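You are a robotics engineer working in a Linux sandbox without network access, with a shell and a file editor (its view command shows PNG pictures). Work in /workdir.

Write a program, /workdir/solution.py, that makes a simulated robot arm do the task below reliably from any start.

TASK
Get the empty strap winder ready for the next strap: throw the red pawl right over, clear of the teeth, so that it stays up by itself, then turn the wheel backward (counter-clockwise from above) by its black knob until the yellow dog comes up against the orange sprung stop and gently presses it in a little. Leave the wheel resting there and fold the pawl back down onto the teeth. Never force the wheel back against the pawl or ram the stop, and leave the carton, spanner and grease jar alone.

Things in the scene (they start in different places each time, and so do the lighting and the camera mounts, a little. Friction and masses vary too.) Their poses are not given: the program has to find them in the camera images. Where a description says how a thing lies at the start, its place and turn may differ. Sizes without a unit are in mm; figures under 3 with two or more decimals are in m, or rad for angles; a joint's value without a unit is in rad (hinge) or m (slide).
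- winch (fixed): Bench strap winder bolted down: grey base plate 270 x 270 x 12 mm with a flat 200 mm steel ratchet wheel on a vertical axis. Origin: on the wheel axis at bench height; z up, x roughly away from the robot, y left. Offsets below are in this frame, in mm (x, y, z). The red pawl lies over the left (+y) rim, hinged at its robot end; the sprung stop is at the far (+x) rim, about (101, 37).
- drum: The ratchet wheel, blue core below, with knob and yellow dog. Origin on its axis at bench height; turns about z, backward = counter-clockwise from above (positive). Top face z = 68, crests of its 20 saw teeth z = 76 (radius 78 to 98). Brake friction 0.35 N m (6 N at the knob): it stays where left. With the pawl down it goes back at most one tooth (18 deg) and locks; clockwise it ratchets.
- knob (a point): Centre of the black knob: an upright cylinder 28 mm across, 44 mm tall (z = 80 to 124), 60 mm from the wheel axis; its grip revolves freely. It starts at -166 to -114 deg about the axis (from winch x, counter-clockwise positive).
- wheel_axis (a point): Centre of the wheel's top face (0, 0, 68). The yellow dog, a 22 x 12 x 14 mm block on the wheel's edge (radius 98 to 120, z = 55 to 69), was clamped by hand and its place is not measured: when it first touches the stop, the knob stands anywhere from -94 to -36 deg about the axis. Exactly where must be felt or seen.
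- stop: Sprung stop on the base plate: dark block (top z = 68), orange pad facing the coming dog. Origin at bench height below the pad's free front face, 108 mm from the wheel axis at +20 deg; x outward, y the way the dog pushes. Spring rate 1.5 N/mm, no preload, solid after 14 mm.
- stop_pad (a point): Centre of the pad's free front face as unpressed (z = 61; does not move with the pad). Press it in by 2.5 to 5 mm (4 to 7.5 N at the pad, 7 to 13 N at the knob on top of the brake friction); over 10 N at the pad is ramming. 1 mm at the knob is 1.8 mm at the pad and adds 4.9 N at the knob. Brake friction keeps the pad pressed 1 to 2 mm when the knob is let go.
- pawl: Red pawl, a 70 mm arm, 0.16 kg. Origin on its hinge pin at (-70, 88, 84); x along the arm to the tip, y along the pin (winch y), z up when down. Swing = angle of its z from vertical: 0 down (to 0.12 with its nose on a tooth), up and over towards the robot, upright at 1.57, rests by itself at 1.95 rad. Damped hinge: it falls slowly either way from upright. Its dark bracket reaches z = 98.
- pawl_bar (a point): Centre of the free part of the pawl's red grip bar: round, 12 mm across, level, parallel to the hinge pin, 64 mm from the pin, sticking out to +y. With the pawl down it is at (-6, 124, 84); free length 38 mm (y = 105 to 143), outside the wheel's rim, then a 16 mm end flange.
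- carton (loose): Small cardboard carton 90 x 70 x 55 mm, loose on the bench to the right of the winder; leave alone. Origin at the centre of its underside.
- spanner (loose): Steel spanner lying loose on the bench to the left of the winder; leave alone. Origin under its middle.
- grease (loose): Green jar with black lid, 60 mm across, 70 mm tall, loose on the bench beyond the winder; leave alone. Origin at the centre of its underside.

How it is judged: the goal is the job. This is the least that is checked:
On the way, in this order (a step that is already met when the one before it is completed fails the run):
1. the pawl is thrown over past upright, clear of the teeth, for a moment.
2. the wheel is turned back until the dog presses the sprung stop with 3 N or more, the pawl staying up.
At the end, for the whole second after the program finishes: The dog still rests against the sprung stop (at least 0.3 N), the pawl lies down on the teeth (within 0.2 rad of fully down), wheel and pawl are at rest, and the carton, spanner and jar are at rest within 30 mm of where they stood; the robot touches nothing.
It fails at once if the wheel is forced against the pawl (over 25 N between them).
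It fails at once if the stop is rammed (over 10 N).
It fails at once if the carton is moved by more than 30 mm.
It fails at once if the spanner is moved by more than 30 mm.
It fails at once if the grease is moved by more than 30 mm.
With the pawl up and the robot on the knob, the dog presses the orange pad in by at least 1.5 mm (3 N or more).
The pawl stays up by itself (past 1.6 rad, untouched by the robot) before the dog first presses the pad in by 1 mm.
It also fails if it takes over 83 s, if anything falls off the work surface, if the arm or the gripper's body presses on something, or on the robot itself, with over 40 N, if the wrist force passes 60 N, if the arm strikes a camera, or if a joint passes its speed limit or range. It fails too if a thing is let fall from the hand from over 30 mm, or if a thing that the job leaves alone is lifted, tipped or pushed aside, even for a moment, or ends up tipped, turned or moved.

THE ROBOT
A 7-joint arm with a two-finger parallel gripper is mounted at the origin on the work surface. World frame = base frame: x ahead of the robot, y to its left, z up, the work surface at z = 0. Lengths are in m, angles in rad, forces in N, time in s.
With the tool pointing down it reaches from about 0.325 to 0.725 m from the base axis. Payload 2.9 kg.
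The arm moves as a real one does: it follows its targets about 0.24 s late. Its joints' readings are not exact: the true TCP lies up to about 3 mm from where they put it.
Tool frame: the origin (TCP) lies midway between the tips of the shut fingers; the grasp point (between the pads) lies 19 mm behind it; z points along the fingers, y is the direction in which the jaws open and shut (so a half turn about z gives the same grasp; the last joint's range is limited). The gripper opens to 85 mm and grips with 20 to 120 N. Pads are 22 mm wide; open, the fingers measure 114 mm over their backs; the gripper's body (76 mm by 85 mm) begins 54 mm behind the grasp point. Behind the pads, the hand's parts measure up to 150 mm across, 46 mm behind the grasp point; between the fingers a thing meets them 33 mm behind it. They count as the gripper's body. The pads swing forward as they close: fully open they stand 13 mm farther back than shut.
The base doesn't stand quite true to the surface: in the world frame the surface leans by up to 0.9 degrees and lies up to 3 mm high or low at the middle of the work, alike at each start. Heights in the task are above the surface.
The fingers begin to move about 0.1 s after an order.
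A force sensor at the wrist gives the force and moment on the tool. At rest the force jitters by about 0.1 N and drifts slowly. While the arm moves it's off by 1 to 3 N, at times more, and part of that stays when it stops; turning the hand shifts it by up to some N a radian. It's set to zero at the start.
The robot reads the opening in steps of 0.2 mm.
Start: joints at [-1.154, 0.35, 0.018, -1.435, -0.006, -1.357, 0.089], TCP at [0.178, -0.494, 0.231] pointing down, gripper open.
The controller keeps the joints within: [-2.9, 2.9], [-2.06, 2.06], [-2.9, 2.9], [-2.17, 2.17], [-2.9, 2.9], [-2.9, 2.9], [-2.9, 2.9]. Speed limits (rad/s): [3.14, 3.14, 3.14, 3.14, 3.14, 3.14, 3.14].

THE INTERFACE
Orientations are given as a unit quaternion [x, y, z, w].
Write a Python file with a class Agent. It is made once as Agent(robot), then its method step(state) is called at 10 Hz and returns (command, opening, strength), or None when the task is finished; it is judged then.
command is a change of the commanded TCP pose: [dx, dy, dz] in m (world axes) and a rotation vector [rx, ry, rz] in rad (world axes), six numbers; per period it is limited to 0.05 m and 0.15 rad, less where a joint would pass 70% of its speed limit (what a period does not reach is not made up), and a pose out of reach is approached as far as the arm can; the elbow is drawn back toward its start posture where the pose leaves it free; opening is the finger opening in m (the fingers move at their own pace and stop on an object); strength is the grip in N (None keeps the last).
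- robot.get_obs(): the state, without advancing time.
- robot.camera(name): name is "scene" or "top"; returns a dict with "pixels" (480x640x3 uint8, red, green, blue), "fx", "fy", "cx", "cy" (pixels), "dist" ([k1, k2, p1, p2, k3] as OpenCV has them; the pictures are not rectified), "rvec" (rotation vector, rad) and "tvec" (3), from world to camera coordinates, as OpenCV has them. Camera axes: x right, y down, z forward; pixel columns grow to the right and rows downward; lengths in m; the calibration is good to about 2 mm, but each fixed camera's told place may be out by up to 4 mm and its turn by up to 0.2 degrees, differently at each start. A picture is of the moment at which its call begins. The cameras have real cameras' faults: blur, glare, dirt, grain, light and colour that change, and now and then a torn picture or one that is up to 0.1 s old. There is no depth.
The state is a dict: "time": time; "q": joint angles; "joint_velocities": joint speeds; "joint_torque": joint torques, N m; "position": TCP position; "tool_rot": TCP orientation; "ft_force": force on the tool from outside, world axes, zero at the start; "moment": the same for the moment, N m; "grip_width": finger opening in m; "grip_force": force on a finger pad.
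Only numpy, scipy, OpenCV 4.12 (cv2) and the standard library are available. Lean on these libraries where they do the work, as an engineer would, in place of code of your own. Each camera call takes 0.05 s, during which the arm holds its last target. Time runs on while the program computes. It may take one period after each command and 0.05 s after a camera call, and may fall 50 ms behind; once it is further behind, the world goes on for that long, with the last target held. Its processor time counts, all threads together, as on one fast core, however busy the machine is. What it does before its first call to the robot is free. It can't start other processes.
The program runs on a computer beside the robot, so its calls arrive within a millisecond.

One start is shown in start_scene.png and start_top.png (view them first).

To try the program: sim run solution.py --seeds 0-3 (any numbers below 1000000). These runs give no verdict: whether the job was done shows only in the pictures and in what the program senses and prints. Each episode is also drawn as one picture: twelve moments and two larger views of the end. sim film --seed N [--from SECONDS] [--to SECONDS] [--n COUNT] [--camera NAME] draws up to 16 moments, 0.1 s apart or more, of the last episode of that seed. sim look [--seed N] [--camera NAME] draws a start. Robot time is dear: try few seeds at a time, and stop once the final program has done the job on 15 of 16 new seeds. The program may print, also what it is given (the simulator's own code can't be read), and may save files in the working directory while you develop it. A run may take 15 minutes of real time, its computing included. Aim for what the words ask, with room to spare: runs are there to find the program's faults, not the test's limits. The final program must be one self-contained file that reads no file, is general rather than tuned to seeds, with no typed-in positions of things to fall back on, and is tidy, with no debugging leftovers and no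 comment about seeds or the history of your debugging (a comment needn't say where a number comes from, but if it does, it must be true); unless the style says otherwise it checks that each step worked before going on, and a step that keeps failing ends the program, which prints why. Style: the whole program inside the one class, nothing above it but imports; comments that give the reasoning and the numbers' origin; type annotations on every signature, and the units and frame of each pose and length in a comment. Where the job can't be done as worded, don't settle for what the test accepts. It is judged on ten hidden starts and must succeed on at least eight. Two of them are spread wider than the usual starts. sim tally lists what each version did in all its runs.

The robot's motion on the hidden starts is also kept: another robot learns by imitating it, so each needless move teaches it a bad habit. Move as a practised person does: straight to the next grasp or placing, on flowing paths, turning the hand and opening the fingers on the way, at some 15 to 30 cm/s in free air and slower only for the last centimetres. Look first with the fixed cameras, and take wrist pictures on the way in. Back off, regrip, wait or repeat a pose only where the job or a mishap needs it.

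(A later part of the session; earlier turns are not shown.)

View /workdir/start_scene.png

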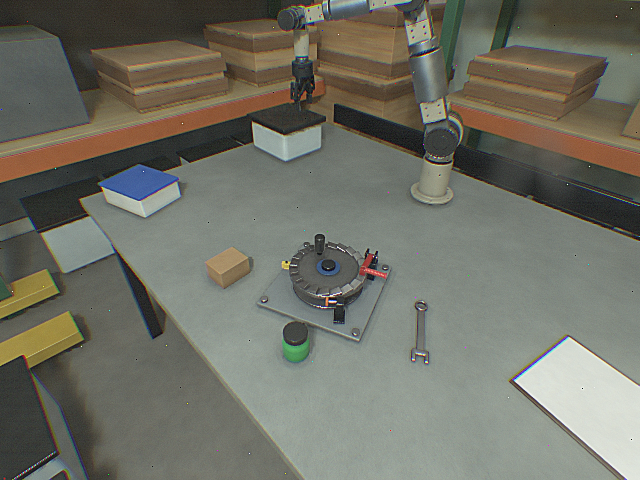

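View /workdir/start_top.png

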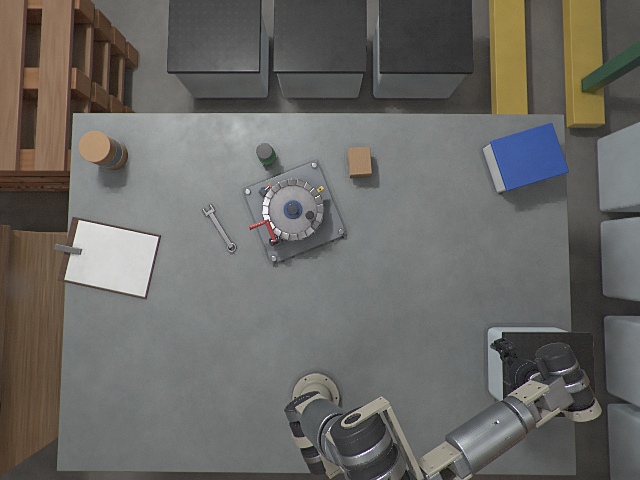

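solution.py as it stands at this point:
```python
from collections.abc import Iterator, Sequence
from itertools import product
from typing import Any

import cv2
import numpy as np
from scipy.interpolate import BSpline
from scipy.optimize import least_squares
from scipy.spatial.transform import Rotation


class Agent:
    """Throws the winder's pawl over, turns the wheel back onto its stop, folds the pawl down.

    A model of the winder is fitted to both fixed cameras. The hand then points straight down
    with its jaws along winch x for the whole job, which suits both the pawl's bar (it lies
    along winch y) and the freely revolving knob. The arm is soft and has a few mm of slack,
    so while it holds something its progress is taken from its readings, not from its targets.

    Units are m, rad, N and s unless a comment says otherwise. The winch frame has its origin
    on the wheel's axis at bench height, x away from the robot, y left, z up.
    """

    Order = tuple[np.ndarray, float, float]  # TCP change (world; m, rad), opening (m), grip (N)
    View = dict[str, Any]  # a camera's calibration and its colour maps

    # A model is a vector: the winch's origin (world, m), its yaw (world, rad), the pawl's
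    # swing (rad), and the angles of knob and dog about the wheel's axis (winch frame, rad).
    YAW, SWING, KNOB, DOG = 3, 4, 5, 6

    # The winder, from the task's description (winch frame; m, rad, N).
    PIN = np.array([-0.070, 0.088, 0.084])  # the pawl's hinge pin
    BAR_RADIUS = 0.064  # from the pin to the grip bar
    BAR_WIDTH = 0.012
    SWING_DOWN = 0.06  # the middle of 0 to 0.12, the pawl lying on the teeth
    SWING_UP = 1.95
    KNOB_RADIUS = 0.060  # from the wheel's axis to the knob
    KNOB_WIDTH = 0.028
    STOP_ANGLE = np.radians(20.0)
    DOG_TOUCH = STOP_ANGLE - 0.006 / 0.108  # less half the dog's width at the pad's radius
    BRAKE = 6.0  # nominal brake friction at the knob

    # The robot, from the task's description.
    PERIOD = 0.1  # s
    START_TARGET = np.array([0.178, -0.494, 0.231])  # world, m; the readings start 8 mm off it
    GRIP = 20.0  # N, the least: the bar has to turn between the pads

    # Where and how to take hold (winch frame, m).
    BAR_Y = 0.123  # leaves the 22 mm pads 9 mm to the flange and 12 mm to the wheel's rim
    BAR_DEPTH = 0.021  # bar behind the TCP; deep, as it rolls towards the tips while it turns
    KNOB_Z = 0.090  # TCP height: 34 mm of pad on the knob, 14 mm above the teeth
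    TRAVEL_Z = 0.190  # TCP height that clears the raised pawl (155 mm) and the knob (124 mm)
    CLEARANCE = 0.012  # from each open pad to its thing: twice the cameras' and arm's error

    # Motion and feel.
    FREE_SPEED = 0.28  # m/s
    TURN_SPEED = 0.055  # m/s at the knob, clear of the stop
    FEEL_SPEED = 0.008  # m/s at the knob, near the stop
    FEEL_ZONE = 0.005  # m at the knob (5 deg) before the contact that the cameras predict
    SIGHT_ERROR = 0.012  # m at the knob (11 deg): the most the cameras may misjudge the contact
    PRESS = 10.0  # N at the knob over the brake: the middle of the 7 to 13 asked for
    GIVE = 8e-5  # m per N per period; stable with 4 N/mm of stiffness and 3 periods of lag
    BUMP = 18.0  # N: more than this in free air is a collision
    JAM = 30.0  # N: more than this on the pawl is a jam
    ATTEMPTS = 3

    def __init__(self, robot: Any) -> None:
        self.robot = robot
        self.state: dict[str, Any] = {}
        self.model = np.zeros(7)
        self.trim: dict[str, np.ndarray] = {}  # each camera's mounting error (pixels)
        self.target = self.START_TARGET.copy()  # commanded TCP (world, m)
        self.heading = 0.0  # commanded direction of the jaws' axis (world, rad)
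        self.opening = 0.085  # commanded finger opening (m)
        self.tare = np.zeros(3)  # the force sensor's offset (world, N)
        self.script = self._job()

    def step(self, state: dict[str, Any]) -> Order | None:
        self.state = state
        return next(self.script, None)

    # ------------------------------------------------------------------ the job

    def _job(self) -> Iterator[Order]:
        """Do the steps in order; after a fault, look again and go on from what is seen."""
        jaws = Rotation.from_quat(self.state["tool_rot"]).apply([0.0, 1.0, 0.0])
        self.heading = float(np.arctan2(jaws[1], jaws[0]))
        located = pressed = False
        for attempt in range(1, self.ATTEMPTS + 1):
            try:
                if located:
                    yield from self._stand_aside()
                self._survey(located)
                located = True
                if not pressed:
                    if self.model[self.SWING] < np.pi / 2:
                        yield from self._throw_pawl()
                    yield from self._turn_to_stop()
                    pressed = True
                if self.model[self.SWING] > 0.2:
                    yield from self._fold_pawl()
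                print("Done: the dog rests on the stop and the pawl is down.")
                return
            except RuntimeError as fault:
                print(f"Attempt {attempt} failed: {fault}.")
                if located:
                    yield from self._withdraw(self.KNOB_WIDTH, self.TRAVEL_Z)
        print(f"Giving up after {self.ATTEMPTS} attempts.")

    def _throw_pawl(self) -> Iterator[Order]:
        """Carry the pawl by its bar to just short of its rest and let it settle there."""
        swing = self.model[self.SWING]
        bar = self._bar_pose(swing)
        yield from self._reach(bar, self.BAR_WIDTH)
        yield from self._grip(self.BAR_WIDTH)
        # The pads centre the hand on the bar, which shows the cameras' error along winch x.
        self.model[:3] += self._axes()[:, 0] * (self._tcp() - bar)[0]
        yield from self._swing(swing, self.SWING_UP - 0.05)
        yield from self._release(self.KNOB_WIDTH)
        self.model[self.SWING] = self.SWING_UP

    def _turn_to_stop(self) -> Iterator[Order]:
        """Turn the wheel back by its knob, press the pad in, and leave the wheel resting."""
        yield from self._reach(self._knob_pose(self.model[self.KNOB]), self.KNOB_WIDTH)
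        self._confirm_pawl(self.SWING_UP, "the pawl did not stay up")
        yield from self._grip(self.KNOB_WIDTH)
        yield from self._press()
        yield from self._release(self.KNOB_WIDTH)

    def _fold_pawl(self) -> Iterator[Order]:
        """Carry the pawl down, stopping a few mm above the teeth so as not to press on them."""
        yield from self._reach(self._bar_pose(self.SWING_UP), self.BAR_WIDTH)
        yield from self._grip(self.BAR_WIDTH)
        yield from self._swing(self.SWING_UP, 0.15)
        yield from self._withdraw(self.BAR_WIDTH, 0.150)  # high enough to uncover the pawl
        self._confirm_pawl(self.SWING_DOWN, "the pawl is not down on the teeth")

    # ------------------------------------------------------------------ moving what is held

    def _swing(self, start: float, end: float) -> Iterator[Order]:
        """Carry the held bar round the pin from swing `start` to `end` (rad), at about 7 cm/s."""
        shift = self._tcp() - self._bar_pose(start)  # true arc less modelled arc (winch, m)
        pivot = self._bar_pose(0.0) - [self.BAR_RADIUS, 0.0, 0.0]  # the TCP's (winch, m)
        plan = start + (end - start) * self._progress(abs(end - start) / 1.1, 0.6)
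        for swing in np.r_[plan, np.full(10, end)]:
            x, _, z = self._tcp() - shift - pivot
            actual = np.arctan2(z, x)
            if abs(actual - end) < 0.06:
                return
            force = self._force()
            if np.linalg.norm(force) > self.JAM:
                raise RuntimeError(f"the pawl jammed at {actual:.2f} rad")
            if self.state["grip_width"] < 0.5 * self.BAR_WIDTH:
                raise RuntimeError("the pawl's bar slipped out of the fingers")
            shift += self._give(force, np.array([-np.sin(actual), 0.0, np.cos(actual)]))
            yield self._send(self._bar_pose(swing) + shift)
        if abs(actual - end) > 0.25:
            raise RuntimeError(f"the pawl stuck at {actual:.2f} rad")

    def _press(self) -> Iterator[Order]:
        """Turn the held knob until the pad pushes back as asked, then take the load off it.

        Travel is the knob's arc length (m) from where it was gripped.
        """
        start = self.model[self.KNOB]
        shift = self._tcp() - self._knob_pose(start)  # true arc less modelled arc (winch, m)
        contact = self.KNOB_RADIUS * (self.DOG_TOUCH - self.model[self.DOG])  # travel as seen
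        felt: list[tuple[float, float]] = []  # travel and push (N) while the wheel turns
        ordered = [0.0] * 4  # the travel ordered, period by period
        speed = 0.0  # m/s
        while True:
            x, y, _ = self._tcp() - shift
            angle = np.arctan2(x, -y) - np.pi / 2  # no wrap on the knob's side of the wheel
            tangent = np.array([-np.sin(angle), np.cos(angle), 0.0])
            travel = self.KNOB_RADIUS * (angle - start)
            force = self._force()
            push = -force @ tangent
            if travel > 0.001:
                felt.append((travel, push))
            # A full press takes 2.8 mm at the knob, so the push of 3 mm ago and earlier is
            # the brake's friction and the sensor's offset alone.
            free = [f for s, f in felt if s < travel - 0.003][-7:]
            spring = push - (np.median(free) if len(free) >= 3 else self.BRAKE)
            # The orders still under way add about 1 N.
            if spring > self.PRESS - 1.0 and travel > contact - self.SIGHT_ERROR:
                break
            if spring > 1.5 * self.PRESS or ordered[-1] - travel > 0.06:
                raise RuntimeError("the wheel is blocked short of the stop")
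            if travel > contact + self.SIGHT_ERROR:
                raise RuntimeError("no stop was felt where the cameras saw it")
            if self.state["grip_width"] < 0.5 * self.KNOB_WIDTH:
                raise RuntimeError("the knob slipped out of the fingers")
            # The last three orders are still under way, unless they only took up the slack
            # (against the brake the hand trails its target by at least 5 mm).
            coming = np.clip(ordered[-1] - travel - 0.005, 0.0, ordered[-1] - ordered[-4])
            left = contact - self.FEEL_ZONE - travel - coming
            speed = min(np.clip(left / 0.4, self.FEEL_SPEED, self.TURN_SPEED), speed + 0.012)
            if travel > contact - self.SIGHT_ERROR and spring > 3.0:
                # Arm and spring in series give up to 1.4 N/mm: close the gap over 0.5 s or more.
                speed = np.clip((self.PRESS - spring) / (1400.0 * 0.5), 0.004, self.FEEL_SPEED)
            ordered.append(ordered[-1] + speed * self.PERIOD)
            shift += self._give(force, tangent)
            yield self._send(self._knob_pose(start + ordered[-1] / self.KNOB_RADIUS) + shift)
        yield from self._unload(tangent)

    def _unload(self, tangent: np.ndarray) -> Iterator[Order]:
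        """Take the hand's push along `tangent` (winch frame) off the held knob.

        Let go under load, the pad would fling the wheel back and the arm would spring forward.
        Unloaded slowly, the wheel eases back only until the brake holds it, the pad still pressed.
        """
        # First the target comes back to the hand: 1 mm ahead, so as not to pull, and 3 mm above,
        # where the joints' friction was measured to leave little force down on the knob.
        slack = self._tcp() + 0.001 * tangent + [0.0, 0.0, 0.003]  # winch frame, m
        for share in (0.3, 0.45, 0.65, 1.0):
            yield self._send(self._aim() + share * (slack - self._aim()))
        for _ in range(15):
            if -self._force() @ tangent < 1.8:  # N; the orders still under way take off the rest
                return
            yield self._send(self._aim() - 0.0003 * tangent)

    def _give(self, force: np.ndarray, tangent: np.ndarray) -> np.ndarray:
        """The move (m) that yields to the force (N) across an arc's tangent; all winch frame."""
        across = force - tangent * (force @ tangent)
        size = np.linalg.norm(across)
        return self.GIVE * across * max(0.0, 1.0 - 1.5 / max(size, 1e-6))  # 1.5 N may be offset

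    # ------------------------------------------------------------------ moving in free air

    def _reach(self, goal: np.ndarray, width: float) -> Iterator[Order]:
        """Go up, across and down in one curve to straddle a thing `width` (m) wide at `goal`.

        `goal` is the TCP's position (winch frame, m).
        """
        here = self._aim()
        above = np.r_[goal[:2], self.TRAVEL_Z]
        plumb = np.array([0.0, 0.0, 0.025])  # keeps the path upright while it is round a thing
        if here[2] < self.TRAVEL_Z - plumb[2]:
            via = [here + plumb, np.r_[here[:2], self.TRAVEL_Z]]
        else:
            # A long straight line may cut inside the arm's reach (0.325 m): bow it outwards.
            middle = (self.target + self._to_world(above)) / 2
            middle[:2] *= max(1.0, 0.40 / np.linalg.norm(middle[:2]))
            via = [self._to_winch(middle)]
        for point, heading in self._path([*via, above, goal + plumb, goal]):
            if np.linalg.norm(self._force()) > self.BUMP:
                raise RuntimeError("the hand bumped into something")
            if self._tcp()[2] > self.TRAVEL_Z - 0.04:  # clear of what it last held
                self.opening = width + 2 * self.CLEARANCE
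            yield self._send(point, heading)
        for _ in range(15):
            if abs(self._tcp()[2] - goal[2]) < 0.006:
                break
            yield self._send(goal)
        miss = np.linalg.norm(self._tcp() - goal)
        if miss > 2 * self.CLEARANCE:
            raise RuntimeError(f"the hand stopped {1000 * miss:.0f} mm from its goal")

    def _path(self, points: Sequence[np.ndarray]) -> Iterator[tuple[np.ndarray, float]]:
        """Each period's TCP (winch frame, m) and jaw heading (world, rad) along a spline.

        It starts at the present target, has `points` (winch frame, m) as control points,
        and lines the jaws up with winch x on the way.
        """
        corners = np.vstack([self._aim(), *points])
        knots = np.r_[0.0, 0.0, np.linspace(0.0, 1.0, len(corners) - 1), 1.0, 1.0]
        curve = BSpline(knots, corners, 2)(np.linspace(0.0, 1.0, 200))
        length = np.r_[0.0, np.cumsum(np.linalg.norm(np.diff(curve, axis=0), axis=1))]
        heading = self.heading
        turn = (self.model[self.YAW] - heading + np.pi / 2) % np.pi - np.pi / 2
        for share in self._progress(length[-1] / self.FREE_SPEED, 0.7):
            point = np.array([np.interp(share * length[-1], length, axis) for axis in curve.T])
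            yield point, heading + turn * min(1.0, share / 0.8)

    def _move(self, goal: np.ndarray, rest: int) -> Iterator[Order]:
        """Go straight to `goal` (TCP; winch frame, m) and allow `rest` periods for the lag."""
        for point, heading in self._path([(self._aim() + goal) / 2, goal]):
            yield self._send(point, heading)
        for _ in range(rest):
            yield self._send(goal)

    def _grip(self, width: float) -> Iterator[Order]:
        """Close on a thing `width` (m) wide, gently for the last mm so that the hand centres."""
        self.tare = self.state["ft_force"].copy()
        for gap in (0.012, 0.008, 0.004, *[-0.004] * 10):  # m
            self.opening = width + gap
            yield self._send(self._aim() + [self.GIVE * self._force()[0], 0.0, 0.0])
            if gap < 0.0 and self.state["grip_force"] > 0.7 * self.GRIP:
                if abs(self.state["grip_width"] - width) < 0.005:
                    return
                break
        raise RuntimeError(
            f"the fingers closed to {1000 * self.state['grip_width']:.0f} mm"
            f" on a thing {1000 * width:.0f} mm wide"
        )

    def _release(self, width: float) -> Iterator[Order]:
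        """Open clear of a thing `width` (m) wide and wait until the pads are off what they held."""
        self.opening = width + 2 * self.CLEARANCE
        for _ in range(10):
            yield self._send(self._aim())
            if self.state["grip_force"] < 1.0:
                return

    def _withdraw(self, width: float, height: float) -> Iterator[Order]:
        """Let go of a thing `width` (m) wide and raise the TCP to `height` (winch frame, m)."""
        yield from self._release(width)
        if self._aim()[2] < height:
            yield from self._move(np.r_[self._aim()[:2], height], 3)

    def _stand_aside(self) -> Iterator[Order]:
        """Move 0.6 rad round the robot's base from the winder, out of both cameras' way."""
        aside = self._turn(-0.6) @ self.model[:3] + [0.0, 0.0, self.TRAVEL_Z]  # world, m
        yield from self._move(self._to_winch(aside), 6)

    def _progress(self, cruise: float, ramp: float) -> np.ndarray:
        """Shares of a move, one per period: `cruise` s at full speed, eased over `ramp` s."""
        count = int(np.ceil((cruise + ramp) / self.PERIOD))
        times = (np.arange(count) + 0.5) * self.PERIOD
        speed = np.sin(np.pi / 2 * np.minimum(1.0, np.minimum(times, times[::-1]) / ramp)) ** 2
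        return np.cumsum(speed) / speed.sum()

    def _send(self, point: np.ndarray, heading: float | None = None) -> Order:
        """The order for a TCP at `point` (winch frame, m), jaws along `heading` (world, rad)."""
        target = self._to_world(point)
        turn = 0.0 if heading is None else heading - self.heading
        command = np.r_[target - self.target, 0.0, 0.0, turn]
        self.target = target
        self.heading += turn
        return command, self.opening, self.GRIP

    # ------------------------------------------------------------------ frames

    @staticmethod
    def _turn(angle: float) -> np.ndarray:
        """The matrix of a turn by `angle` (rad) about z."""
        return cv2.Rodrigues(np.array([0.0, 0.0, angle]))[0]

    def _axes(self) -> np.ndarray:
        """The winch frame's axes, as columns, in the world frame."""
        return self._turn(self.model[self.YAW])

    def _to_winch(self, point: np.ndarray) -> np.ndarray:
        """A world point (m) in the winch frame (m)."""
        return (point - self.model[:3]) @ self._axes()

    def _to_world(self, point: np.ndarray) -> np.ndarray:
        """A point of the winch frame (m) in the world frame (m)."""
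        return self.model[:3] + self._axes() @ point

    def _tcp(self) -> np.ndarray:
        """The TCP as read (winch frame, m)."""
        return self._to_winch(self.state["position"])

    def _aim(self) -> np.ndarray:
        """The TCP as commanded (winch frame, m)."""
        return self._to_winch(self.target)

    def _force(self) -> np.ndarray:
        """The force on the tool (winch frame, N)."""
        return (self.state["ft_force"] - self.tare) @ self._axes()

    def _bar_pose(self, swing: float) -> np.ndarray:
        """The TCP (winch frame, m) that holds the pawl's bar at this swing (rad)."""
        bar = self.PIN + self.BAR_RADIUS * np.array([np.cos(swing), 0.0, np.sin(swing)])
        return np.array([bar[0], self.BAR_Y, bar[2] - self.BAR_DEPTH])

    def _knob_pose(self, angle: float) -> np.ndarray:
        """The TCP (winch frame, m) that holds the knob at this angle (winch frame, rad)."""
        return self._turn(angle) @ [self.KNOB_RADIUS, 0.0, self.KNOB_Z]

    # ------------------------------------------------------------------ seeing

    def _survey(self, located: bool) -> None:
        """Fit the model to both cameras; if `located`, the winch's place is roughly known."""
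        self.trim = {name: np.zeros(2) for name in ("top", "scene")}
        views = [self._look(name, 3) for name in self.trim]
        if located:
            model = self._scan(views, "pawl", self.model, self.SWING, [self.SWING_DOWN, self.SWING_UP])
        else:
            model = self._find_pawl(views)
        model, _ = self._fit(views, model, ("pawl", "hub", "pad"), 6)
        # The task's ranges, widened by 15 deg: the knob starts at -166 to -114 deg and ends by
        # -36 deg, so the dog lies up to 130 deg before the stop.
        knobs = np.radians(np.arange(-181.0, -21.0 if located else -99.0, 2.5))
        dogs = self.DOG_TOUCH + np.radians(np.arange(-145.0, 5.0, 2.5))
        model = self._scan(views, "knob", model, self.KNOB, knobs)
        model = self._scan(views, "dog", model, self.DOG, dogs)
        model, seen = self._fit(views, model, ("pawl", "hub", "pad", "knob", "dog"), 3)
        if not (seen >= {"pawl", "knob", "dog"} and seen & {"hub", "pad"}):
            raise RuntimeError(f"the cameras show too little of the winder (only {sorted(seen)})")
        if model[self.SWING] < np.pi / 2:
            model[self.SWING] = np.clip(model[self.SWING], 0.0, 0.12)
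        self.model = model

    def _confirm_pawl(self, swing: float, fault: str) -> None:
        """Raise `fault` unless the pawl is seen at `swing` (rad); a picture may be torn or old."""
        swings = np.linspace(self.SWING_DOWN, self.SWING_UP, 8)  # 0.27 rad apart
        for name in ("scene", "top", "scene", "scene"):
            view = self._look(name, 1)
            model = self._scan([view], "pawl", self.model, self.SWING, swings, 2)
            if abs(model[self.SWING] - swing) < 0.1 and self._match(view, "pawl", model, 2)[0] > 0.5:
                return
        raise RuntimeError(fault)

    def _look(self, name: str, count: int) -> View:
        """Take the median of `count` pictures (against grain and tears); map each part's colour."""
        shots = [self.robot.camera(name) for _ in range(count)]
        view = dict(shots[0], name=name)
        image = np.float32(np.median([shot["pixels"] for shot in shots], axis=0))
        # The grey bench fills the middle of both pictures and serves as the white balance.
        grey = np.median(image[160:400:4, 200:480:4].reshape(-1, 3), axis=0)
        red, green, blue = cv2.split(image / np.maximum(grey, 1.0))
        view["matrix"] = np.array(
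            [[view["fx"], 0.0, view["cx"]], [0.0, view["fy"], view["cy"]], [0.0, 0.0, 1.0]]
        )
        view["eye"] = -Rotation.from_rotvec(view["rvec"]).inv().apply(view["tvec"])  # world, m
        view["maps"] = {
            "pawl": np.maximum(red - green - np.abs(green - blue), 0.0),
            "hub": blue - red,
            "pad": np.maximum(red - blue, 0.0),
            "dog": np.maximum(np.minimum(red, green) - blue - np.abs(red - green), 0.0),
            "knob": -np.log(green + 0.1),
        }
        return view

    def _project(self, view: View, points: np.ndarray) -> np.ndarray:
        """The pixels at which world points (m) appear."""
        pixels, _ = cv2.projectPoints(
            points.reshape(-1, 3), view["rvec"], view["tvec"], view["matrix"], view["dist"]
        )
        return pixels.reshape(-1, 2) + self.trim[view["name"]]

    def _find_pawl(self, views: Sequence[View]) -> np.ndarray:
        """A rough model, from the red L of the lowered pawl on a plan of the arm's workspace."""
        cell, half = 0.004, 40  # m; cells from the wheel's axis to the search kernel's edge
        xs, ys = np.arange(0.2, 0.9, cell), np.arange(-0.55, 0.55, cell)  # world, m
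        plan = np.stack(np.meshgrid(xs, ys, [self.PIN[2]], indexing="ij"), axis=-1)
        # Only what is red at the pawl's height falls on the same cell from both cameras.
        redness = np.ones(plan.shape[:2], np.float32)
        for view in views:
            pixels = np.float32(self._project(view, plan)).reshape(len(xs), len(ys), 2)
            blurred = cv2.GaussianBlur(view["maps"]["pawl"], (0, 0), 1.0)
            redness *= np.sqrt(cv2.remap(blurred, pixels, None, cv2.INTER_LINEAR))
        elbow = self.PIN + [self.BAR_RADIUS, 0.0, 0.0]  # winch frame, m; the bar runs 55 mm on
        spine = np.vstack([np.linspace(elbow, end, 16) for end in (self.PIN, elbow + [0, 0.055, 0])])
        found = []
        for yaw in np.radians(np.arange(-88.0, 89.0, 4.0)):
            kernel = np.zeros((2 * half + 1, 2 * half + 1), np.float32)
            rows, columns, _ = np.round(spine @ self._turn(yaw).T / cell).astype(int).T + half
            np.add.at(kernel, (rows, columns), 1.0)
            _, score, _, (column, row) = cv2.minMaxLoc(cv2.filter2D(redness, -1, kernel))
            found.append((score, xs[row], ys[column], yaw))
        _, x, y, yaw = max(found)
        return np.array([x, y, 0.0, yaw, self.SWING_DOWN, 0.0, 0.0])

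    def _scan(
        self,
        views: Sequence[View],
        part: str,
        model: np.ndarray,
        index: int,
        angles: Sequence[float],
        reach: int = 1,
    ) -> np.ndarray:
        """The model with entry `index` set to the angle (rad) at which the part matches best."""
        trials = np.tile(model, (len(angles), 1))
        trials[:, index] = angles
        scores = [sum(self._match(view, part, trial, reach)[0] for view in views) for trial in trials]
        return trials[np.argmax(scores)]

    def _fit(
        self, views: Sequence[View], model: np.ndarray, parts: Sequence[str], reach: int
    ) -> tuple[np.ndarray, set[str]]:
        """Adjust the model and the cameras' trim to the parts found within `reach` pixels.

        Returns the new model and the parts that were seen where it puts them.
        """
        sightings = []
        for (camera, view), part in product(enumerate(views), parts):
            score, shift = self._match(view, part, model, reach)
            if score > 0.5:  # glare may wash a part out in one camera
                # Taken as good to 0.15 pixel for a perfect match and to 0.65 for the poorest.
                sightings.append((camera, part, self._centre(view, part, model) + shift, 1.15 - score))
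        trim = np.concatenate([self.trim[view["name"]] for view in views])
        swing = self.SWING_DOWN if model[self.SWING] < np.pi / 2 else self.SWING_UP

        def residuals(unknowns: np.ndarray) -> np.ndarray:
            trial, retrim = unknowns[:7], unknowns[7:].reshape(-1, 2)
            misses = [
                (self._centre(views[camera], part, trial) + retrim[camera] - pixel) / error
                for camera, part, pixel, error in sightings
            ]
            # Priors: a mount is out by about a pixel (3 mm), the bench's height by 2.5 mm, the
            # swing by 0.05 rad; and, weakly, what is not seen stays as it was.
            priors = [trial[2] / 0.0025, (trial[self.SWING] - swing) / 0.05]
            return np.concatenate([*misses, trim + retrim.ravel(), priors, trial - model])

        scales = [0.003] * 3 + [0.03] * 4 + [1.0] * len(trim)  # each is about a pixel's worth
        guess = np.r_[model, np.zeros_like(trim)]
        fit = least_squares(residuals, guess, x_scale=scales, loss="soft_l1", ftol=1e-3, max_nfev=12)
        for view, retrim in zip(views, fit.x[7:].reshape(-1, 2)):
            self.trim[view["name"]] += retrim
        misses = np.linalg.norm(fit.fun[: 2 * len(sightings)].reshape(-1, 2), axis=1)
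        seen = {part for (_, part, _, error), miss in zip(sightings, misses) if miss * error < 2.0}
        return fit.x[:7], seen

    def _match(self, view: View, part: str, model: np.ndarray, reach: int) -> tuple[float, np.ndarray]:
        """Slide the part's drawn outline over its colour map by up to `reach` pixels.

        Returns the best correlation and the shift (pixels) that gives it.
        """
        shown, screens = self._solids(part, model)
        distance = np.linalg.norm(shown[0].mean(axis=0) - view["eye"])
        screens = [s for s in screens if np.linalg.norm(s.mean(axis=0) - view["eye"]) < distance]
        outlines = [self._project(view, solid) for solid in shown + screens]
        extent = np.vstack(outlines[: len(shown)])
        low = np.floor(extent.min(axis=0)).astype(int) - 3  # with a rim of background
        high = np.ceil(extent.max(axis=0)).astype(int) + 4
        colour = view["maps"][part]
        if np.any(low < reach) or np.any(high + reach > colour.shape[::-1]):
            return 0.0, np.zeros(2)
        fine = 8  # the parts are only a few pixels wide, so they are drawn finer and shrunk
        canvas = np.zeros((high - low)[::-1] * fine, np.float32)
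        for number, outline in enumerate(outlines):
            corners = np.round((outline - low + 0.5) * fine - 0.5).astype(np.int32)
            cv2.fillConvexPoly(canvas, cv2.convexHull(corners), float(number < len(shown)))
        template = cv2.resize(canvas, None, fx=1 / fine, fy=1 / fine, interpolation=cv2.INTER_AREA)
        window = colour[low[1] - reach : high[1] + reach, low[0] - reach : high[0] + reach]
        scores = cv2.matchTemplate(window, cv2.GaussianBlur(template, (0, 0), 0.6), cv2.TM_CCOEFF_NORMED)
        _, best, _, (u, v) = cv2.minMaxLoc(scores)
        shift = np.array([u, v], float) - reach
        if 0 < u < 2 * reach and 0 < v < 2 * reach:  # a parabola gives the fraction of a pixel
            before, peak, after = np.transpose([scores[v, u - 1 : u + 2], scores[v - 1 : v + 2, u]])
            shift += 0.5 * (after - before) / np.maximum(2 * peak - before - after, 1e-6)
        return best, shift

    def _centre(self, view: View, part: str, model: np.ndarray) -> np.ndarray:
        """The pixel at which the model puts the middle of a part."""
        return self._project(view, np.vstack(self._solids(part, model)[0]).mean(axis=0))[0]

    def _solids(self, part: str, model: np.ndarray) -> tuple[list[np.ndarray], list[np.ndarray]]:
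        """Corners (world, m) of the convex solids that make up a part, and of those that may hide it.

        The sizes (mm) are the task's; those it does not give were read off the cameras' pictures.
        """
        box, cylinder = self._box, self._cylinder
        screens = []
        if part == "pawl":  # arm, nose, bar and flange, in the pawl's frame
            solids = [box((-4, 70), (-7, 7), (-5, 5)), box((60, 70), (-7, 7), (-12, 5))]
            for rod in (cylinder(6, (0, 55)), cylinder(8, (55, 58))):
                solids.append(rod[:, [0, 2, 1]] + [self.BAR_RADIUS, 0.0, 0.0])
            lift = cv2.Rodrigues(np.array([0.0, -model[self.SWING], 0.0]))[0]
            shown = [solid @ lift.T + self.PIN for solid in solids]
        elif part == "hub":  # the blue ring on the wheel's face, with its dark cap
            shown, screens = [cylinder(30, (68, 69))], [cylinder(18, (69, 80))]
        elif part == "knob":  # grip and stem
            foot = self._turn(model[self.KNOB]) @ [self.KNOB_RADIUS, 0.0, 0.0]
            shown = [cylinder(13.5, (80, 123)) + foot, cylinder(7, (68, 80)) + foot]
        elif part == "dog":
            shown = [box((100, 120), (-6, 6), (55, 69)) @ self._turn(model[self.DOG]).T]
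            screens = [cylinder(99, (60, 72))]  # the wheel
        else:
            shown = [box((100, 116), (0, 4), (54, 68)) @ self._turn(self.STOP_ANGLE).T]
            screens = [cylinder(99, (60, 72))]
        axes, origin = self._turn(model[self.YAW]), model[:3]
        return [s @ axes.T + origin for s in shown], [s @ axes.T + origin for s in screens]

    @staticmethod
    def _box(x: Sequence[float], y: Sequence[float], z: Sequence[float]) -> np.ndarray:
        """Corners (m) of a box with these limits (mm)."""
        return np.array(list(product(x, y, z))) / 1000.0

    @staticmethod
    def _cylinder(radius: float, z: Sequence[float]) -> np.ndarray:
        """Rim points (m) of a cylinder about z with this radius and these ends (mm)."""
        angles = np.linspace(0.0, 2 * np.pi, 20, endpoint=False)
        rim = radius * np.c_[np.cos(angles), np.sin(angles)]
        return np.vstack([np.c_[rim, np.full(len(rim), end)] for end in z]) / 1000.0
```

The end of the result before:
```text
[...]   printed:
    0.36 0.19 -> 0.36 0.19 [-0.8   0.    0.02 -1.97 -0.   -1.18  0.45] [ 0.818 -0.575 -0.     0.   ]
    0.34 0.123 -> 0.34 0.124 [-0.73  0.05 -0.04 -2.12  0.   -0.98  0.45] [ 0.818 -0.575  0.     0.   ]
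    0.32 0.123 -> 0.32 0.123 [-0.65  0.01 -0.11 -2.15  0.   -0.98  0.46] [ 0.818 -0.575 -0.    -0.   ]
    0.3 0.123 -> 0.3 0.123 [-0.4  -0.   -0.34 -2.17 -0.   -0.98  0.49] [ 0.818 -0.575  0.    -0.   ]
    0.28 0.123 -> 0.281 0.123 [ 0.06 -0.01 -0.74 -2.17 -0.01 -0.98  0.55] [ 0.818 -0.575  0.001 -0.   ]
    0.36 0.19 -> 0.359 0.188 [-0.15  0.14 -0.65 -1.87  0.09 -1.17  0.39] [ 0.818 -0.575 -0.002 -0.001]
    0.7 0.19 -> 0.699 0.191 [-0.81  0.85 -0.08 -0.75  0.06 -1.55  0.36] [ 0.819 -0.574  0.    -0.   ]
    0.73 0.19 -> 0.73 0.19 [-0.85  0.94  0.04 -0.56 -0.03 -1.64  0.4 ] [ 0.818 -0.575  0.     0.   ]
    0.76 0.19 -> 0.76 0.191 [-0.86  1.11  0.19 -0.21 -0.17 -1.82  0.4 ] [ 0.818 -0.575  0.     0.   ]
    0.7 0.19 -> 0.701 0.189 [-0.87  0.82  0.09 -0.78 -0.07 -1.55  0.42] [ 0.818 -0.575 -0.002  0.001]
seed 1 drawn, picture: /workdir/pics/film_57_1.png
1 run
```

```bash
cd /workdir; python3 - <<'E'
s=open('solution.py').read()
def rep(a,b):
    global s
    assert s.count(a)==1,a
    s=s.replace(a,b)
def between(a,b,new):
    global s
    i=s.index(a); j=s.index(b,i); s=s[:i]+new+s[j:]
# slip check
rep('''            if self.state["grip_width"] < 0.5 * self.BAR_WIDTH:
                raise RuntimeError("the pawl's bar slipped out of the fingers")''','''            if not self._holding():
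                raise RuntimeError("the pawl's bar slipped out of the fingers")''')
rep('''            if self.state["grip_width"] < 0.5 * self.KNOB_WIDTH:''','''            if not self._holding():''')
rep('''            if self.state["grip_force"] < 1.0:
                return
''','''            if not self._holding():
                return

    def _holding(self) -> bool:
        """Whether the pads feel something between them."""
        return self.state["grip_force"] > 0.1 * self.GRIP
''')
rep('''        """Open clear of a thing `width` (m) wide and wait until the pads are off what they held."""''','''        """Open enough to clear a thing `width` (m) wide; wait until the pads have let go."""''')
# robot-side origin
rep('''        self.model = np.zeros(7)
''','''        self.model = np.zeros(7)  # the winder as the cameras see it
        self.origin = np.zeros(3)  # the winch's origin as the arm finds it (world, m)
''')
rep("self.model[:3] += self._axes()[:, 0]","self.origin += self._axes()[:, 0]")
rep("self._turn(-0.6) @ self.model[:3]","self._turn(-0.6) @ self.origin")
rep("(point - self.model[:3]) @ self._axes()","(point - self.origin) @ self._axes()")
rep("return self.model[:3] + self._axes() @ point","return self.origin + self._axes() @ point")
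rep("        self.model = model\n","        self.model, self.origin = model, model[:3].copy()\n")
# wrist choice
rep('''        turn = (self.model[self.YAW] - heading + np.pi / 2) % np.pi - np.pi / 2
''','''        turn = self._jaw_turn()
''')
rep("    def _move(self",'''    def _jaw_turn(self) -> float:
        """The turn about z (rad) that lines the jaws up with winch x: the least one that will do."""
        turn = (self.model[self.YAW] - self.heading + np.pi / 2) % np.pi - np.pi / 2
        # The last joint takes up the base's swing, which is greatest at the raised bar. Where it
        # would come near its limit (2.9 rad), half a turn more gives the same grasp.
        bar = self._to_world(self._bar_pose(self.SWING_UP))
        base = np.arctan2(bar[1], bar[0]) - np.arctan2(self.target[1], self.target[0])
        if abs(turn) > 0.1 and self.state["q"][6] + base - turn > 2.75:
            turn += np.pi
        return turn

    def _move(self''')
rep('print("Done: the dog rests on the stop and the pawl is down.")','print("Done: the dog was pressed against the stop and the pawl is down.")')
rep("stopping a few mm above the teeth so as not to press on them.","letting go about 1 cm above the teeth so as not to press on them.")
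between("    CLEARANCE = ","    ATTEMPTS",'''    CLEARANCE = 0.012  # open pad to thing: 4 mm for the cameras, 3 for the readings, 5 for slack

    # Motion and feel. The arm's lag, slack and stiffness quoted below were measured on it.
    FREE_SPEED = 0.28  # m/s
    SWING_SPEED = 1.1  # rad/s at the pawl, 7 cm/s at its bar
    TURN_SPEED = 0.055  # m/s at the knob, clear of the stop
    FEEL_SPEED = 0.008  # m/s at the knob near the stop: the force then rises 1 N a period at most
    FEEL_ZONE = 0.005  # m at the knob before the contact as seen, which is good to about 2 mm
    SIGHT_ERROR = 0.012  # m at the knob: resistance farther than this from it is not the stop
    PRESS = 10.0  # N at the knob over the brake: the middle of the 7 to 13 asked for
    GIVE = 8e-5  # m yielded per N and period; small, as the arm answers three periods late
    BUMP = 18.0  # N in free air; well over the sensor's 3 N error, well under the 40 N limit
    JAM = 30.0  # N on the pawl, whose swing takes up to about 17 N; half the wrist's limit
''')
rep('to `end` (rad), at about 7 cm/s."""','to `end` (rad)."""')
rep("abs(end - start) / 1.1, 0.6)","abs(end - start) / self.SWING_SPEED, 0.6)")
rep("            if abs(actual - end) < 0.06:\n","            if abs(actual - end) < 0.06:  # 4 mm; the arm covers that while the fingers open\n")
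rep('''        yield from self._withdraw(self.BAR_WIDTH, 0.150)  # high enough to uncover the pawl''','''        yield from self._withdraw(self.BAR_WIDTH, 0.150)  # high enough to uncover the pawl''')
rep('''        for _ in range(15):
            if abs(self._tcp()[2] - goal[2]) < 0.006:''','''        for _ in range(15):  # the arm settles the last 6 mm while the fingers close
            if abs(self._tcp()[2] - goal[2]) < 0.006:''')
rep("  # m\n            self.opening = width + gap","  # m; 4 mm too narrow gives a full grip\n            self.opening = width + gap")
rep('''            model = self._scan(views, "pawl", self.model, self.SWING, [self.SWING_DOWN, self.SWING_UP])''','''            swings = [self.SWING_DOWN, self.SWING_UP]
            model = self._scan(views, "pawl", self.model, self.SWING, swings)''')
rep('''            if abs(model[self.SWING] - swing) < 0.1 and self._match(view, "pawl", model, 2)[0] > 0.5:''','''            score, _ = self._match(view, "pawl", model, 2)
            if abs(model[self.SWING] - swing) < 0.1 and score > self.SEEN:''')
rep("            if score > 0.5:  # glare","            if score > self.SEEN:  # glare")
rep("    ATTEMPTS = 3\n","    ATTEMPTS = 3\n\n    SEEN = 0.5  # least correlation for a part to count as seen; clear ones give 0.6 to 0.95\n")
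rep('''                sightings.append((camera, part, self._centre(view, part, model) + shift, 1.15 - score))''','''                pixel = self._centre(view, part, model) + shift
                sightings.append((camera, part, pixel, 1.15 - score))''')
rep('''        spine = np.vstack([np.linspace(elbow, end, 16) for end in (self.PIN, elbow + [0, 0.055, 0])])''','''        ends = (self.PIN, elbow + [0.0, 0.055, 0.0])
        spine = np.vstack([np.linspace(elbow, end, 16) for end in ends])''')
rep('''        scores = [sum(self._match(view, part, trial, reach)[0] for view in views) for trial in trials]
        return trials[np.argmax(scores)]''','''        scores = [[self._match(view, part, trial, reach)[0] for view in views] for trial in trials]
        return trials[np.argmax(np.sum(scores, axis=1))]''')
rep('''        fit = least_squares(residuals, guess, x_scale=scales, loss="soft_l1", ftol=1e-3, max_nfev=12)''','''        fit = least_squares(
            residuals, guess, x_scale=scales, loss="soft_l1", ftol=1e-3, max_nfev=12
        )''')
rep('''    def _match(self, view: View, part: str, model: np.ndarray, reach: int) -> tuple[float, np.ndarray]:''','''    def _match(
        self, view: View, part: str, model: np.ndarray, reach: int
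    ) -> tuple[float, np.ndarray]:''')
rep('''        scores = cv2.matchTemplate(window, cv2.GaussianBlur(template, (0, 0), 0.6), cv2.TM_CCOEFF_NORMED)''','''        template = cv2.GaussianBlur(template, (0, 0), 0.6)  # about the lens's blur, pixels
        scores = cv2.matchTemplate(window, template, cv2.TM_CCOEFF_NORMED)''')
rep("Corners (world, m) of the convex solids that make up a part, and of those that may hide it.","Corners (world, m) of the convex solids of a part, and of those that may hide it.")
rep("        else:\n            shown = [box((100, 116)","        else:  # the stop's pad\n            shown = [box((100, 116)")
rep("The turn about z (rad) that lines the jaws up with winch x: the least one that will do.","The least turn about z (rad) that lines the jaws up with winch x.")
rep("Carry the pawl down, letting go about 1 cm above the teeth so as not to press on them.","Carry the pawl down; let go about 1 cm above the teeth, so as not to press on them.")
open('solution.py','w').write(s)
E
awk 'length>100{print FILENAME":"NR": "length}' solution.py; sed -n 1,345p solution.py
```

```text
from collections.abc import Iterator, Sequence
from itertools import product
from typing import Any

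import cv2
import numpy as np
from scipy.interpolate import BSpline
from scipy.optimize import least_squares
from scipy.spatial.transform import Rotation


class Agent:
    """Throws the winder's pawl over, turns the wheel back onto its stop, folds the pawl down.

    A model of the winder is fitted to both fixed cameras. The hand then points straight down
    with its jaws along winch x for the whole job, which suits both the pawl's bar (it lies
    along winch y) and the freely revolving knob. The arm is soft and has a few mm of slack,
    so while it holds something its progress is taken from its readings, not from its targets.

    Units are m, rad, N and s unless a comment says otherwise. The winch frame has its origin
    on the wheel's axis at bench height, x away from the robot, y left, z up.
    """

    Order = tuple[np.ndarray, float, float]  # TCP change (world; m, rad), opening (m), grip (N)
    View = dict[str, Any]  # a camera's calibration and its colour maps

    # A model is a vector: the winch's origin (world, m), its yaw (world, rad), the pawl's
    # swing (rad), and the angles of knob and dog about the wheel's axis (winch frame, rad).
    YAW, SWING, KNOB, DOG = 3, 4, 5, 6

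    # The winder, from the task's description (winch frame; m, rad, N).
    PIN = np.array([-0.070, 0.088, 0.084])  # the pawl's hinge pin
    BAR_RADIUS = 0.064  # from the pin to the grip bar
    BAR_WIDTH = 0.012
    SWING_DOWN = 0.06  # the middle of 0 to 0.12, the pawl lying on the teeth
    SWING_UP = 1.95
    KNOB_RADIUS = 0.060  # from the wheel's axis to the knob
    KNOB_WIDTH = 0.028
    STOP_ANGLE = np.radians(20.0)
    DOG_TOUCH = STOP_ANGLE - 0.006 / 0.108  # less half the dog's width at the pad's radius
    BRAKE = 6.0  # nominal brake friction at the knob

    # The robot, from the task's description.
    PERIOD = 0.1  # s
    START_TARGET = np.array([0.178, -0.494, 0.231])  # world, m; the readings start 8 mm off it
    GRIP = 20.0  # N, the least: the bar has to turn between the pads

    # Where and how to take hold (winch frame, m).
    BAR_Y = 0.123  # leaves the 22 mm pads 9 mm to the flange and 12 mm to the wheel's rim
    BAR_DEPTH = 0.021  # bar behind the TCP; deep, as it rolls towards the tips while it turns
    KNOB_Z = 0.090  # TCP height: 34 mm of pad on the knob, 14 mm above the teeth
    TRAVEL_Z = 0.190  # TCP height that clears the raised pawl (155 mm) and the knob (124 mm)
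    CLEARANCE = 0.012  # open pad to thing: 4 mm for the cameras, 3 for the readings, 5 for slack

    # Motion and feel. The arm's lag, slack and stiffness quoted below were measured on it.
    FREE_SPEED = 0.28  # m/s
    SWING_SPEED = 1.1  # rad/s at the pawl, 7 cm/s at its bar
    TURN_SPEED = 0.055  # m/s at the knob, clear of the stop
    FEEL_SPEED = 0.008  # m/s at the knob near the stop: the force then rises 1 N a period at most
    FEEL_ZONE = 0.005  # m at the knob before the contact as seen, which is good to about 2 mm
    SIGHT_ERROR = 0.012  # m at the knob: resistance farther than this from it is not the stop
    PRESS = 10.0  # N at the knob over the brake: the middle of the 7 to 13 asked for
    GIVE = 8e-5  # m yielded per N and period; small, as the arm answers three periods late
    BUMP = 18.0  # N in free air; well over the sensor's 3 N error, well under the 40 N limit
    JAM = 30.0  # N on the pawl, whose swing takes up to about 17 N; half the wrist's limit
    ATTEMPTS = 3

    SEEN = 0.5  # least correlation for a part to count as seen; clear ones give 0.6 to 0.95

    def __init__(self, robot: Any) -> None:
        self.robot = robot
        self.state: dict[str, Any] = {}
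        self.model = np.zeros(7)  # the winder as the cameras see it
        self.origin = np.zeros(3)  # the winch's origin as the arm finds it (world, m)
        self.trim: dict[str, np.ndarray] = {}  # each camera's mounting error (pixels)
        self.target = self.START_TARGET.copy()  # commanded TCP (world, m)
        self.heading = 0.0  # commanded direction of the jaws' axis (world, rad)
        self.opening = 0.085  # commanded finger opening (m)
        self.tare = np.zeros(3)  # the force sensor's offset (world, N)
        self.script = self._job()

    def step(self, state: dict[str, Any]) -> Order | None:
        self.state = state
        return next(self.script, None)

    # ------------------------------------------------------------------ the job

    def _job(self) -> Iterator[Order]:
        """Do the steps in order; after a fault, look again and go on from what is seen."""
        jaws = Rotation.from_quat(self.state["tool_rot"]).apply([0.0, 1.0, 0.0])
        self.heading = float(np.arctan2(jaws[1], jaws[0]))
        located = pressed = False
        for attempt in range(1, self.ATTEMPTS + 1):
            try:
                if located:
                    yield from self._stand_aside()
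                self._survey(located)
                located = True
                if not pressed:
                    if self.model[self.SWING] < np.pi / 2:
                        yield from self._throw_pawl()
                    yield from self._turn_to_stop()
                    pressed = True
                if self.model[self.SWING] > 0.2:
                    yield from self._fold_pawl()
                print("Done: the dog was pressed against the stop and the pawl is down.")
                return
            except RuntimeError as fault:
                print(f"Attempt {attempt} failed: {fault}.")
                if located:
                    yield from self._withdraw(self.KNOB_WIDTH, self.TRAVEL_Z)
        print(f"Giving up after {self.ATTEMPTS} attempts.")

    def _throw_pawl(self) -> Iterator[Order]:
        """Carry the pawl by its bar to just short of its rest and let it settle there."""
        swing = self.model[self.SWING]
        bar = self._bar_pose(swing)
        yield from self._reach(bar, self.BAR_WIDTH)
        yield from self._grip(self.BAR_WIDTH)
        # The pads centre the hand on the bar, which shows the cameras' error along winch x.
        self.origin += self._axes()[:, 0] * (self._tcp() - bar)[0]
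        yield from self._swing(swing, self.SWING_UP - 0.05)
        yield from self._release(self.KNOB_WIDTH)
        self.model[self.SWING] = self.SWING_UP

    def _turn_to_stop(self) -> Iterator[Order]:
        """Turn the wheel back by its knob, press the pad in, and leave the wheel resting."""
        yield from self._reach(self._knob_pose(self.model[self.KNOB]), self.KNOB_WIDTH)
        self._confirm_pawl(self.SWING_UP, "the pawl did not stay up")
        yield from self._grip(self.KNOB_WIDTH)
        yield from self._press()
        yield from self._release(self.KNOB_WIDTH)

    def _fold_pawl(self) -> Iterator[Order]:
        """Carry the pawl down; let go about 1 cm above the teeth, so as not to press on them."""
        yield from self._reach(self._bar_pose(self.SWING_UP), self.BAR_WIDTH)
        yield from self._grip(self.BAR_WIDTH)
        yield from self._swing(self.SWING_UP, 0.15)
        yield from self._withdraw(self.BAR_WIDTH, 0.150)  # high enough to uncover the pawl
        self._confirm_pawl(self.SWING_DOWN, "the pawl is not down on the teeth")

    # ------------------------------------------------------------------ moving what is held

    def _swing(self, start: float, end: float) -> Iterator[Order]:
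        """Carry the held bar round the pin from swing `start` to `end` (rad)."""
        shift = self._tcp() - self._bar_pose(start)  # true arc less modelled arc (winch, m)
        pivot = self._bar_pose(0.0) - [self.BAR_RADIUS, 0.0, 0.0]  # the TCP's (winch, m)
        plan = start + (end - start) * self._progress(abs(end - start) / self.SWING_SPEED, 0.6)
        for swing in np.r_[plan, np.full(10, end)]:
            x, _, z = self._tcp() - shift - pivot
            actual = np.arctan2(z, x)
            if abs(actual - end) < 0.06:  # 4 mm; the arm covers that while the fingers open
                return
            force = self._force()
            if np.linalg.norm(force) > self.JAM:
                raise RuntimeError(f"the pawl jammed at {actual:.2f} rad")
            if not self._holding():
                raise RuntimeError("the pawl's bar slipped out of the fingers")
            shift += self._give(force, np.array([-np.sin(actual), 0.0, np.cos(actual)]))
            yield self._send(self._bar_pose(swing) + shift)
        if abs(actual - end) > 0.25:
            raise RuntimeError(f"the pawl stuck at {actual:.2f} rad")

    def _press(self) -> Iterator[Order]:
        """Turn the held knob until the pad pushes back as asked, then take the load off it.

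        Travel is the knob's arc length (m) from where it was gripped.
        """
        start = self.model[self.KNOB]
        shift = self._tcp() - self._knob_pose(start)  # true arc less modelled arc (winch, m)
        contact = self.KNOB_RADIUS * (self.DOG_TOUCH - self.model[self.DOG])  # travel as seen
        felt: list[tuple[float, float]] = []  # travel and push (N) while the wheel turns
        ordered = [0.0] * 4  # the travel ordered, period by period
        speed = 0.0  # m/s
        while True:
            x, y, _ = self._tcp() - shift
            angle = np.arctan2(x, -y) - np.pi / 2  # no wrap on the knob's side of the wheel
            tangent = np.array([-np.sin(angle), np.cos(angle), 0.0])
            travel = self.KNOB_RADIUS * (angle - start)
            force = self._force()
            push = -force @ tangent
            if travel > 0.001:
                felt.append((travel, push))
            # A full press takes 2.8 mm at the knob, so the push of 3 mm ago and earlier is
            # the brake's friction and the sensor's offset alone.
            free = [f for s, f in felt if s < travel - 0.003][-7:]
            spring = push - (np.median(free) if len(free) >= 3 else self.BRAKE)
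            # The orders still under way add about 1 N.
            if spring > self.PRESS - 1.0 and travel > contact - self.SIGHT_ERROR:
                break
            if spring > 1.5 * self.PRESS or ordered[-1] - travel > 0.06:
                raise RuntimeError("the wheel is blocked short of the stop")
            if travel > contact + self.SIGHT_ERROR:
                raise RuntimeError("no stop was felt where the cameras saw it")
            if not self._holding():
                raise RuntimeError("the knob slipped out of the fingers")
            # The last three orders are still under way, unless they only took up the slack
            # (against the brake the hand trails its target by at least 5 mm).
            coming = np.clip(ordered[-1] - travel - 0.005, 0.0, ordered[-1] - ordered[-4])
            left = contact - self.FEEL_ZONE - travel - coming
            speed = min(np.clip(left / 0.4, self.FEEL_SPEED, self.TURN_SPEED), speed + 0.012)
            if travel > contact - self.SIGHT_ERROR and spring > 3.0:
                # Arm and spring in series give up to 1.4 N/mm: close the gap over 0.5 s or more.
                speed = np.clip((self.PRESS - spring) / (1400.0 * 0.5), 0.004, self.FEEL_SPEED)
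            ordered.append(ordered[-1] + speed * self.PERIOD)
            shift += self._give(force, tangent)
            yield self._send(self._knob_pose(start + ordered[-1] / self.KNOB_RADIUS) + shift)
        yield from self._unload(tangent)

    def _unload(self, tangent: np.ndarray) -> Iterator[Order]:
        """Take the hand's push along `tangent` (winch frame) off the held knob.

        Let go under load, the pad would fling the wheel back and the arm would spring forward.
        Unloaded slowly, the wheel eases back only until the brake holds it, the pad still pressed.
        """
        # First the target comes back to the hand: 1 mm ahead, so as not to pull, and 3 mm above,
        # where the joints' friction was measured to leave little force down on the knob.
        slack = self._tcp() + 0.001 * tangent + [0.0, 0.0, 0.003]  # winch frame, m
        for share in (0.3, 0.45, 0.65, 1.0):
            yield self._send(self._aim() + share * (slack - self._aim()))
        for _ in range(15):
            if -self._force() @ tangent < 1.8:  # N; the orders still under way take off the rest
                return
            yield self._send(self._aim() - 0.0003 * tangent)

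    def _give(self, force: np.ndarray, tangent: np.ndarray) -> np.ndarray:
        """The move (m) that yields to the force (N) across an arc's tangent; all winch frame."""
        across = force - tangent * (force @ tangent)
        size = np.linalg.norm(across)
        return self.GIVE * across * max(0.0, 1.0 - 1.5 / max(size, 1e-6))  # 1.5 N may be offset

    # ------------------------------------------------------------------ moving in free air

    def _reach(self, goal: np.ndarray, width: float) -> Iterator[Order]:
        """Go up, across and down in one curve to straddle a thing `width` (m) wide at `goal`.

        `goal` is the TCP's position (winch frame, m).
        """
        here = self._aim()
        above = np.r_[goal[:2], self.TRAVEL_Z]
        plumb = np.array([0.0, 0.0, 0.025])  # keeps the path upright while it is round a thing
        if here[2] < self.TRAVEL_Z - plumb[2]:
            via = [here + plumb, np.r_[here[:2], self.TRAVEL_Z]]
        else:
            # A long straight line may cut inside the arm's reach (0.325 m): bow it outwards.
            middle = (self.target + self._to_world(above)) / 2
            middle[:2] *= max(1.0, 0.40 / np.linalg.norm(middle[:2]))
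            via = [self._to_winch(middle)]
        for point, heading in self._path([*via, above, goal + plumb, goal]):
            if np.linalg.norm(self._force()) > self.BUMP:
                raise RuntimeError("the hand bumped into something")
            if self._tcp()[2] > self.TRAVEL_Z - 0.04:  # clear of what it last held
                self.opening = width + 2 * self.CLEARANCE
            yield self._send(point, heading)
        for _ in range(15):  # the arm settles the last 6 mm while the fingers close
            if abs(self._tcp()[2] - goal[2]) < 0.006:
                break
            yield self._send(goal)
        miss = np.linalg.norm(self._tcp() - goal)
        if miss > 2 * self.CLEARANCE:
            raise RuntimeError(f"the hand stopped {1000 * miss:.0f} mm from its goal")

    def _path(self, points: Sequence[np.ndarray]) -> Iterator[tuple[np.ndarray, float]]:
        """Each period's TCP (winch frame, m) and jaw heading (world, rad) along a spline.

        It starts at the present target, has `points` (winch frame, m) as control points,
        and lines the jaws up with winch x on the way.
        """
        corners = np.vstack([self._aim(), *points])
        knots = np.r_[0.0, 0.0, np.linspace(0.0, 1.0, len(corners) - 1), 1.0, 1.0]
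        curve = BSpline(knots, corners, 2)(np.linspace(0.0, 1.0, 200))
        length = np.r_[0.0, np.cumsum(np.linalg.norm(np.diff(curve, axis=0), axis=1))]
        heading = self.heading
        turn = self._jaw_turn()
        for share in self._progress(length[-1] / self.FREE_SPEED, 0.7):
            point = np.array([np.interp(share * length[-1], length, axis) for axis in curve.T])
            yield point, heading + turn * min(1.0, share / 0.8)

    def _jaw_turn(self) -> float:
        """The least turn about z (rad) that lines the jaws up with winch x."""
        turn = (self.model[self.YAW] - self.heading + np.pi / 2) % np.pi - np.pi / 2
        # The last joint takes up the base's swing, which is greatest at the raised bar. Where it
        # would come near its limit (2.9 rad), half a turn more gives the same grasp.
        bar = self._to_world(self._bar_pose(self.SWING_UP))
        base = np.arctan2(bar[1], bar[0]) - np.arctan2(self.target[1], self.target[0])
        if abs(turn) > 0.1 and self.state["q"][6] + base - turn > 2.75:
            turn += np.pi
        return turn

    def _move(self, goal: np.ndarray, rest: int) -> Iterator[Order]:
        """Go straight to `goal` (TCP; winch frame, m) and allow `rest` periods for the lag."""
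        for point, heading in self._path([(self._aim() + goal) / 2, goal]):
            yield self._send(point, heading)
        for _ in range(rest):
            yield self._send(goal)

    def _grip(self, width: float) -> Iterator[Order]:
        """Close on a thing `width` (m) wide, gently for the last mm so that the hand centres."""
        self.tare = self.state["ft_force"].copy()
        for gap in (0.012, 0.008, 0.004, *[-0.004] * 10):  # m; 4 mm too narrow gives a full grip
            self.opening = width + gap
            yield self._send(self._aim() + [self.GIVE * self._force()[0], 0.0, 0.0])
            if gap < 0.0 and self.state["grip_force"] > 0.7 * self.GRIP:
                if abs(self.state["grip_width"] - width) < 0.005:
                    return
                break
        raise RuntimeError(
            f"the fingers closed to {1000 * self.state['grip_width']:.0f} mm"
            f" on a thing {1000 * width:.0f} mm wide"
        )

    def _release(self, width: float) -> Iterator[Order]:
        """Open enough to clear a thing `width` (m) wide; wait until the pads have let go."""
        self.opening = width + 2 * self.CLEARANCE
        for _ in range(10):
            yield self._send(self._aim())
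            if not self._holding():
                return

    def _holding(self) -> bool:
        """Whether the pads feel something between them."""
        return self.state["grip_force"] > 0.1 * self.GRIP

    def _withdraw(self, width: float, height: float) -> Iterator[Order]:
        """Let go of a thing `width` (m) wide and raise the TCP to `height` (winch frame, m)."""
        yield from self._release(width)
        if self._aim()[2] < height:
            yield from self._move(np.r_[self._aim()[:2], height], 3)

    def _stand_aside(self) -> Iterator[Order]:
        """Move 0.6 rad round the robot's base from the winder, out of both cameras' way."""
        aside = self._turn(-0.6) @ self.origin + [0.0, 0.0, self.TRAVEL_Z]  # world, m
        yield from self._move(self._to_winch(aside), 6)

    def _progress(self, cruise: float, ramp: float) -> np.ndarray:
        """Shares of a move, one per period: `cruise` s at full speed, eased over `ramp` s."""
        count = int(np.ceil((cruise + ramp) / self.PERIOD))
        times = (np.arange(count) + 0.5) * self.PERIOD
        speed = np.sin(np.pi / 2 * np.minimum(1.0, np.minimum(times, times[::-1]) / ramp)) ** 2
        return np.cumsum(speed) / speed.sum()

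    def _send(self, point: np.ndarray, heading: float | None = None) -> Order:
        """The order for a TCP at `point` (winch frame, m), jaws along `heading` (world, rad)."""
        target = self._to_world(point)
        turn = 0.0 if heading is None else heading - self.heading
```

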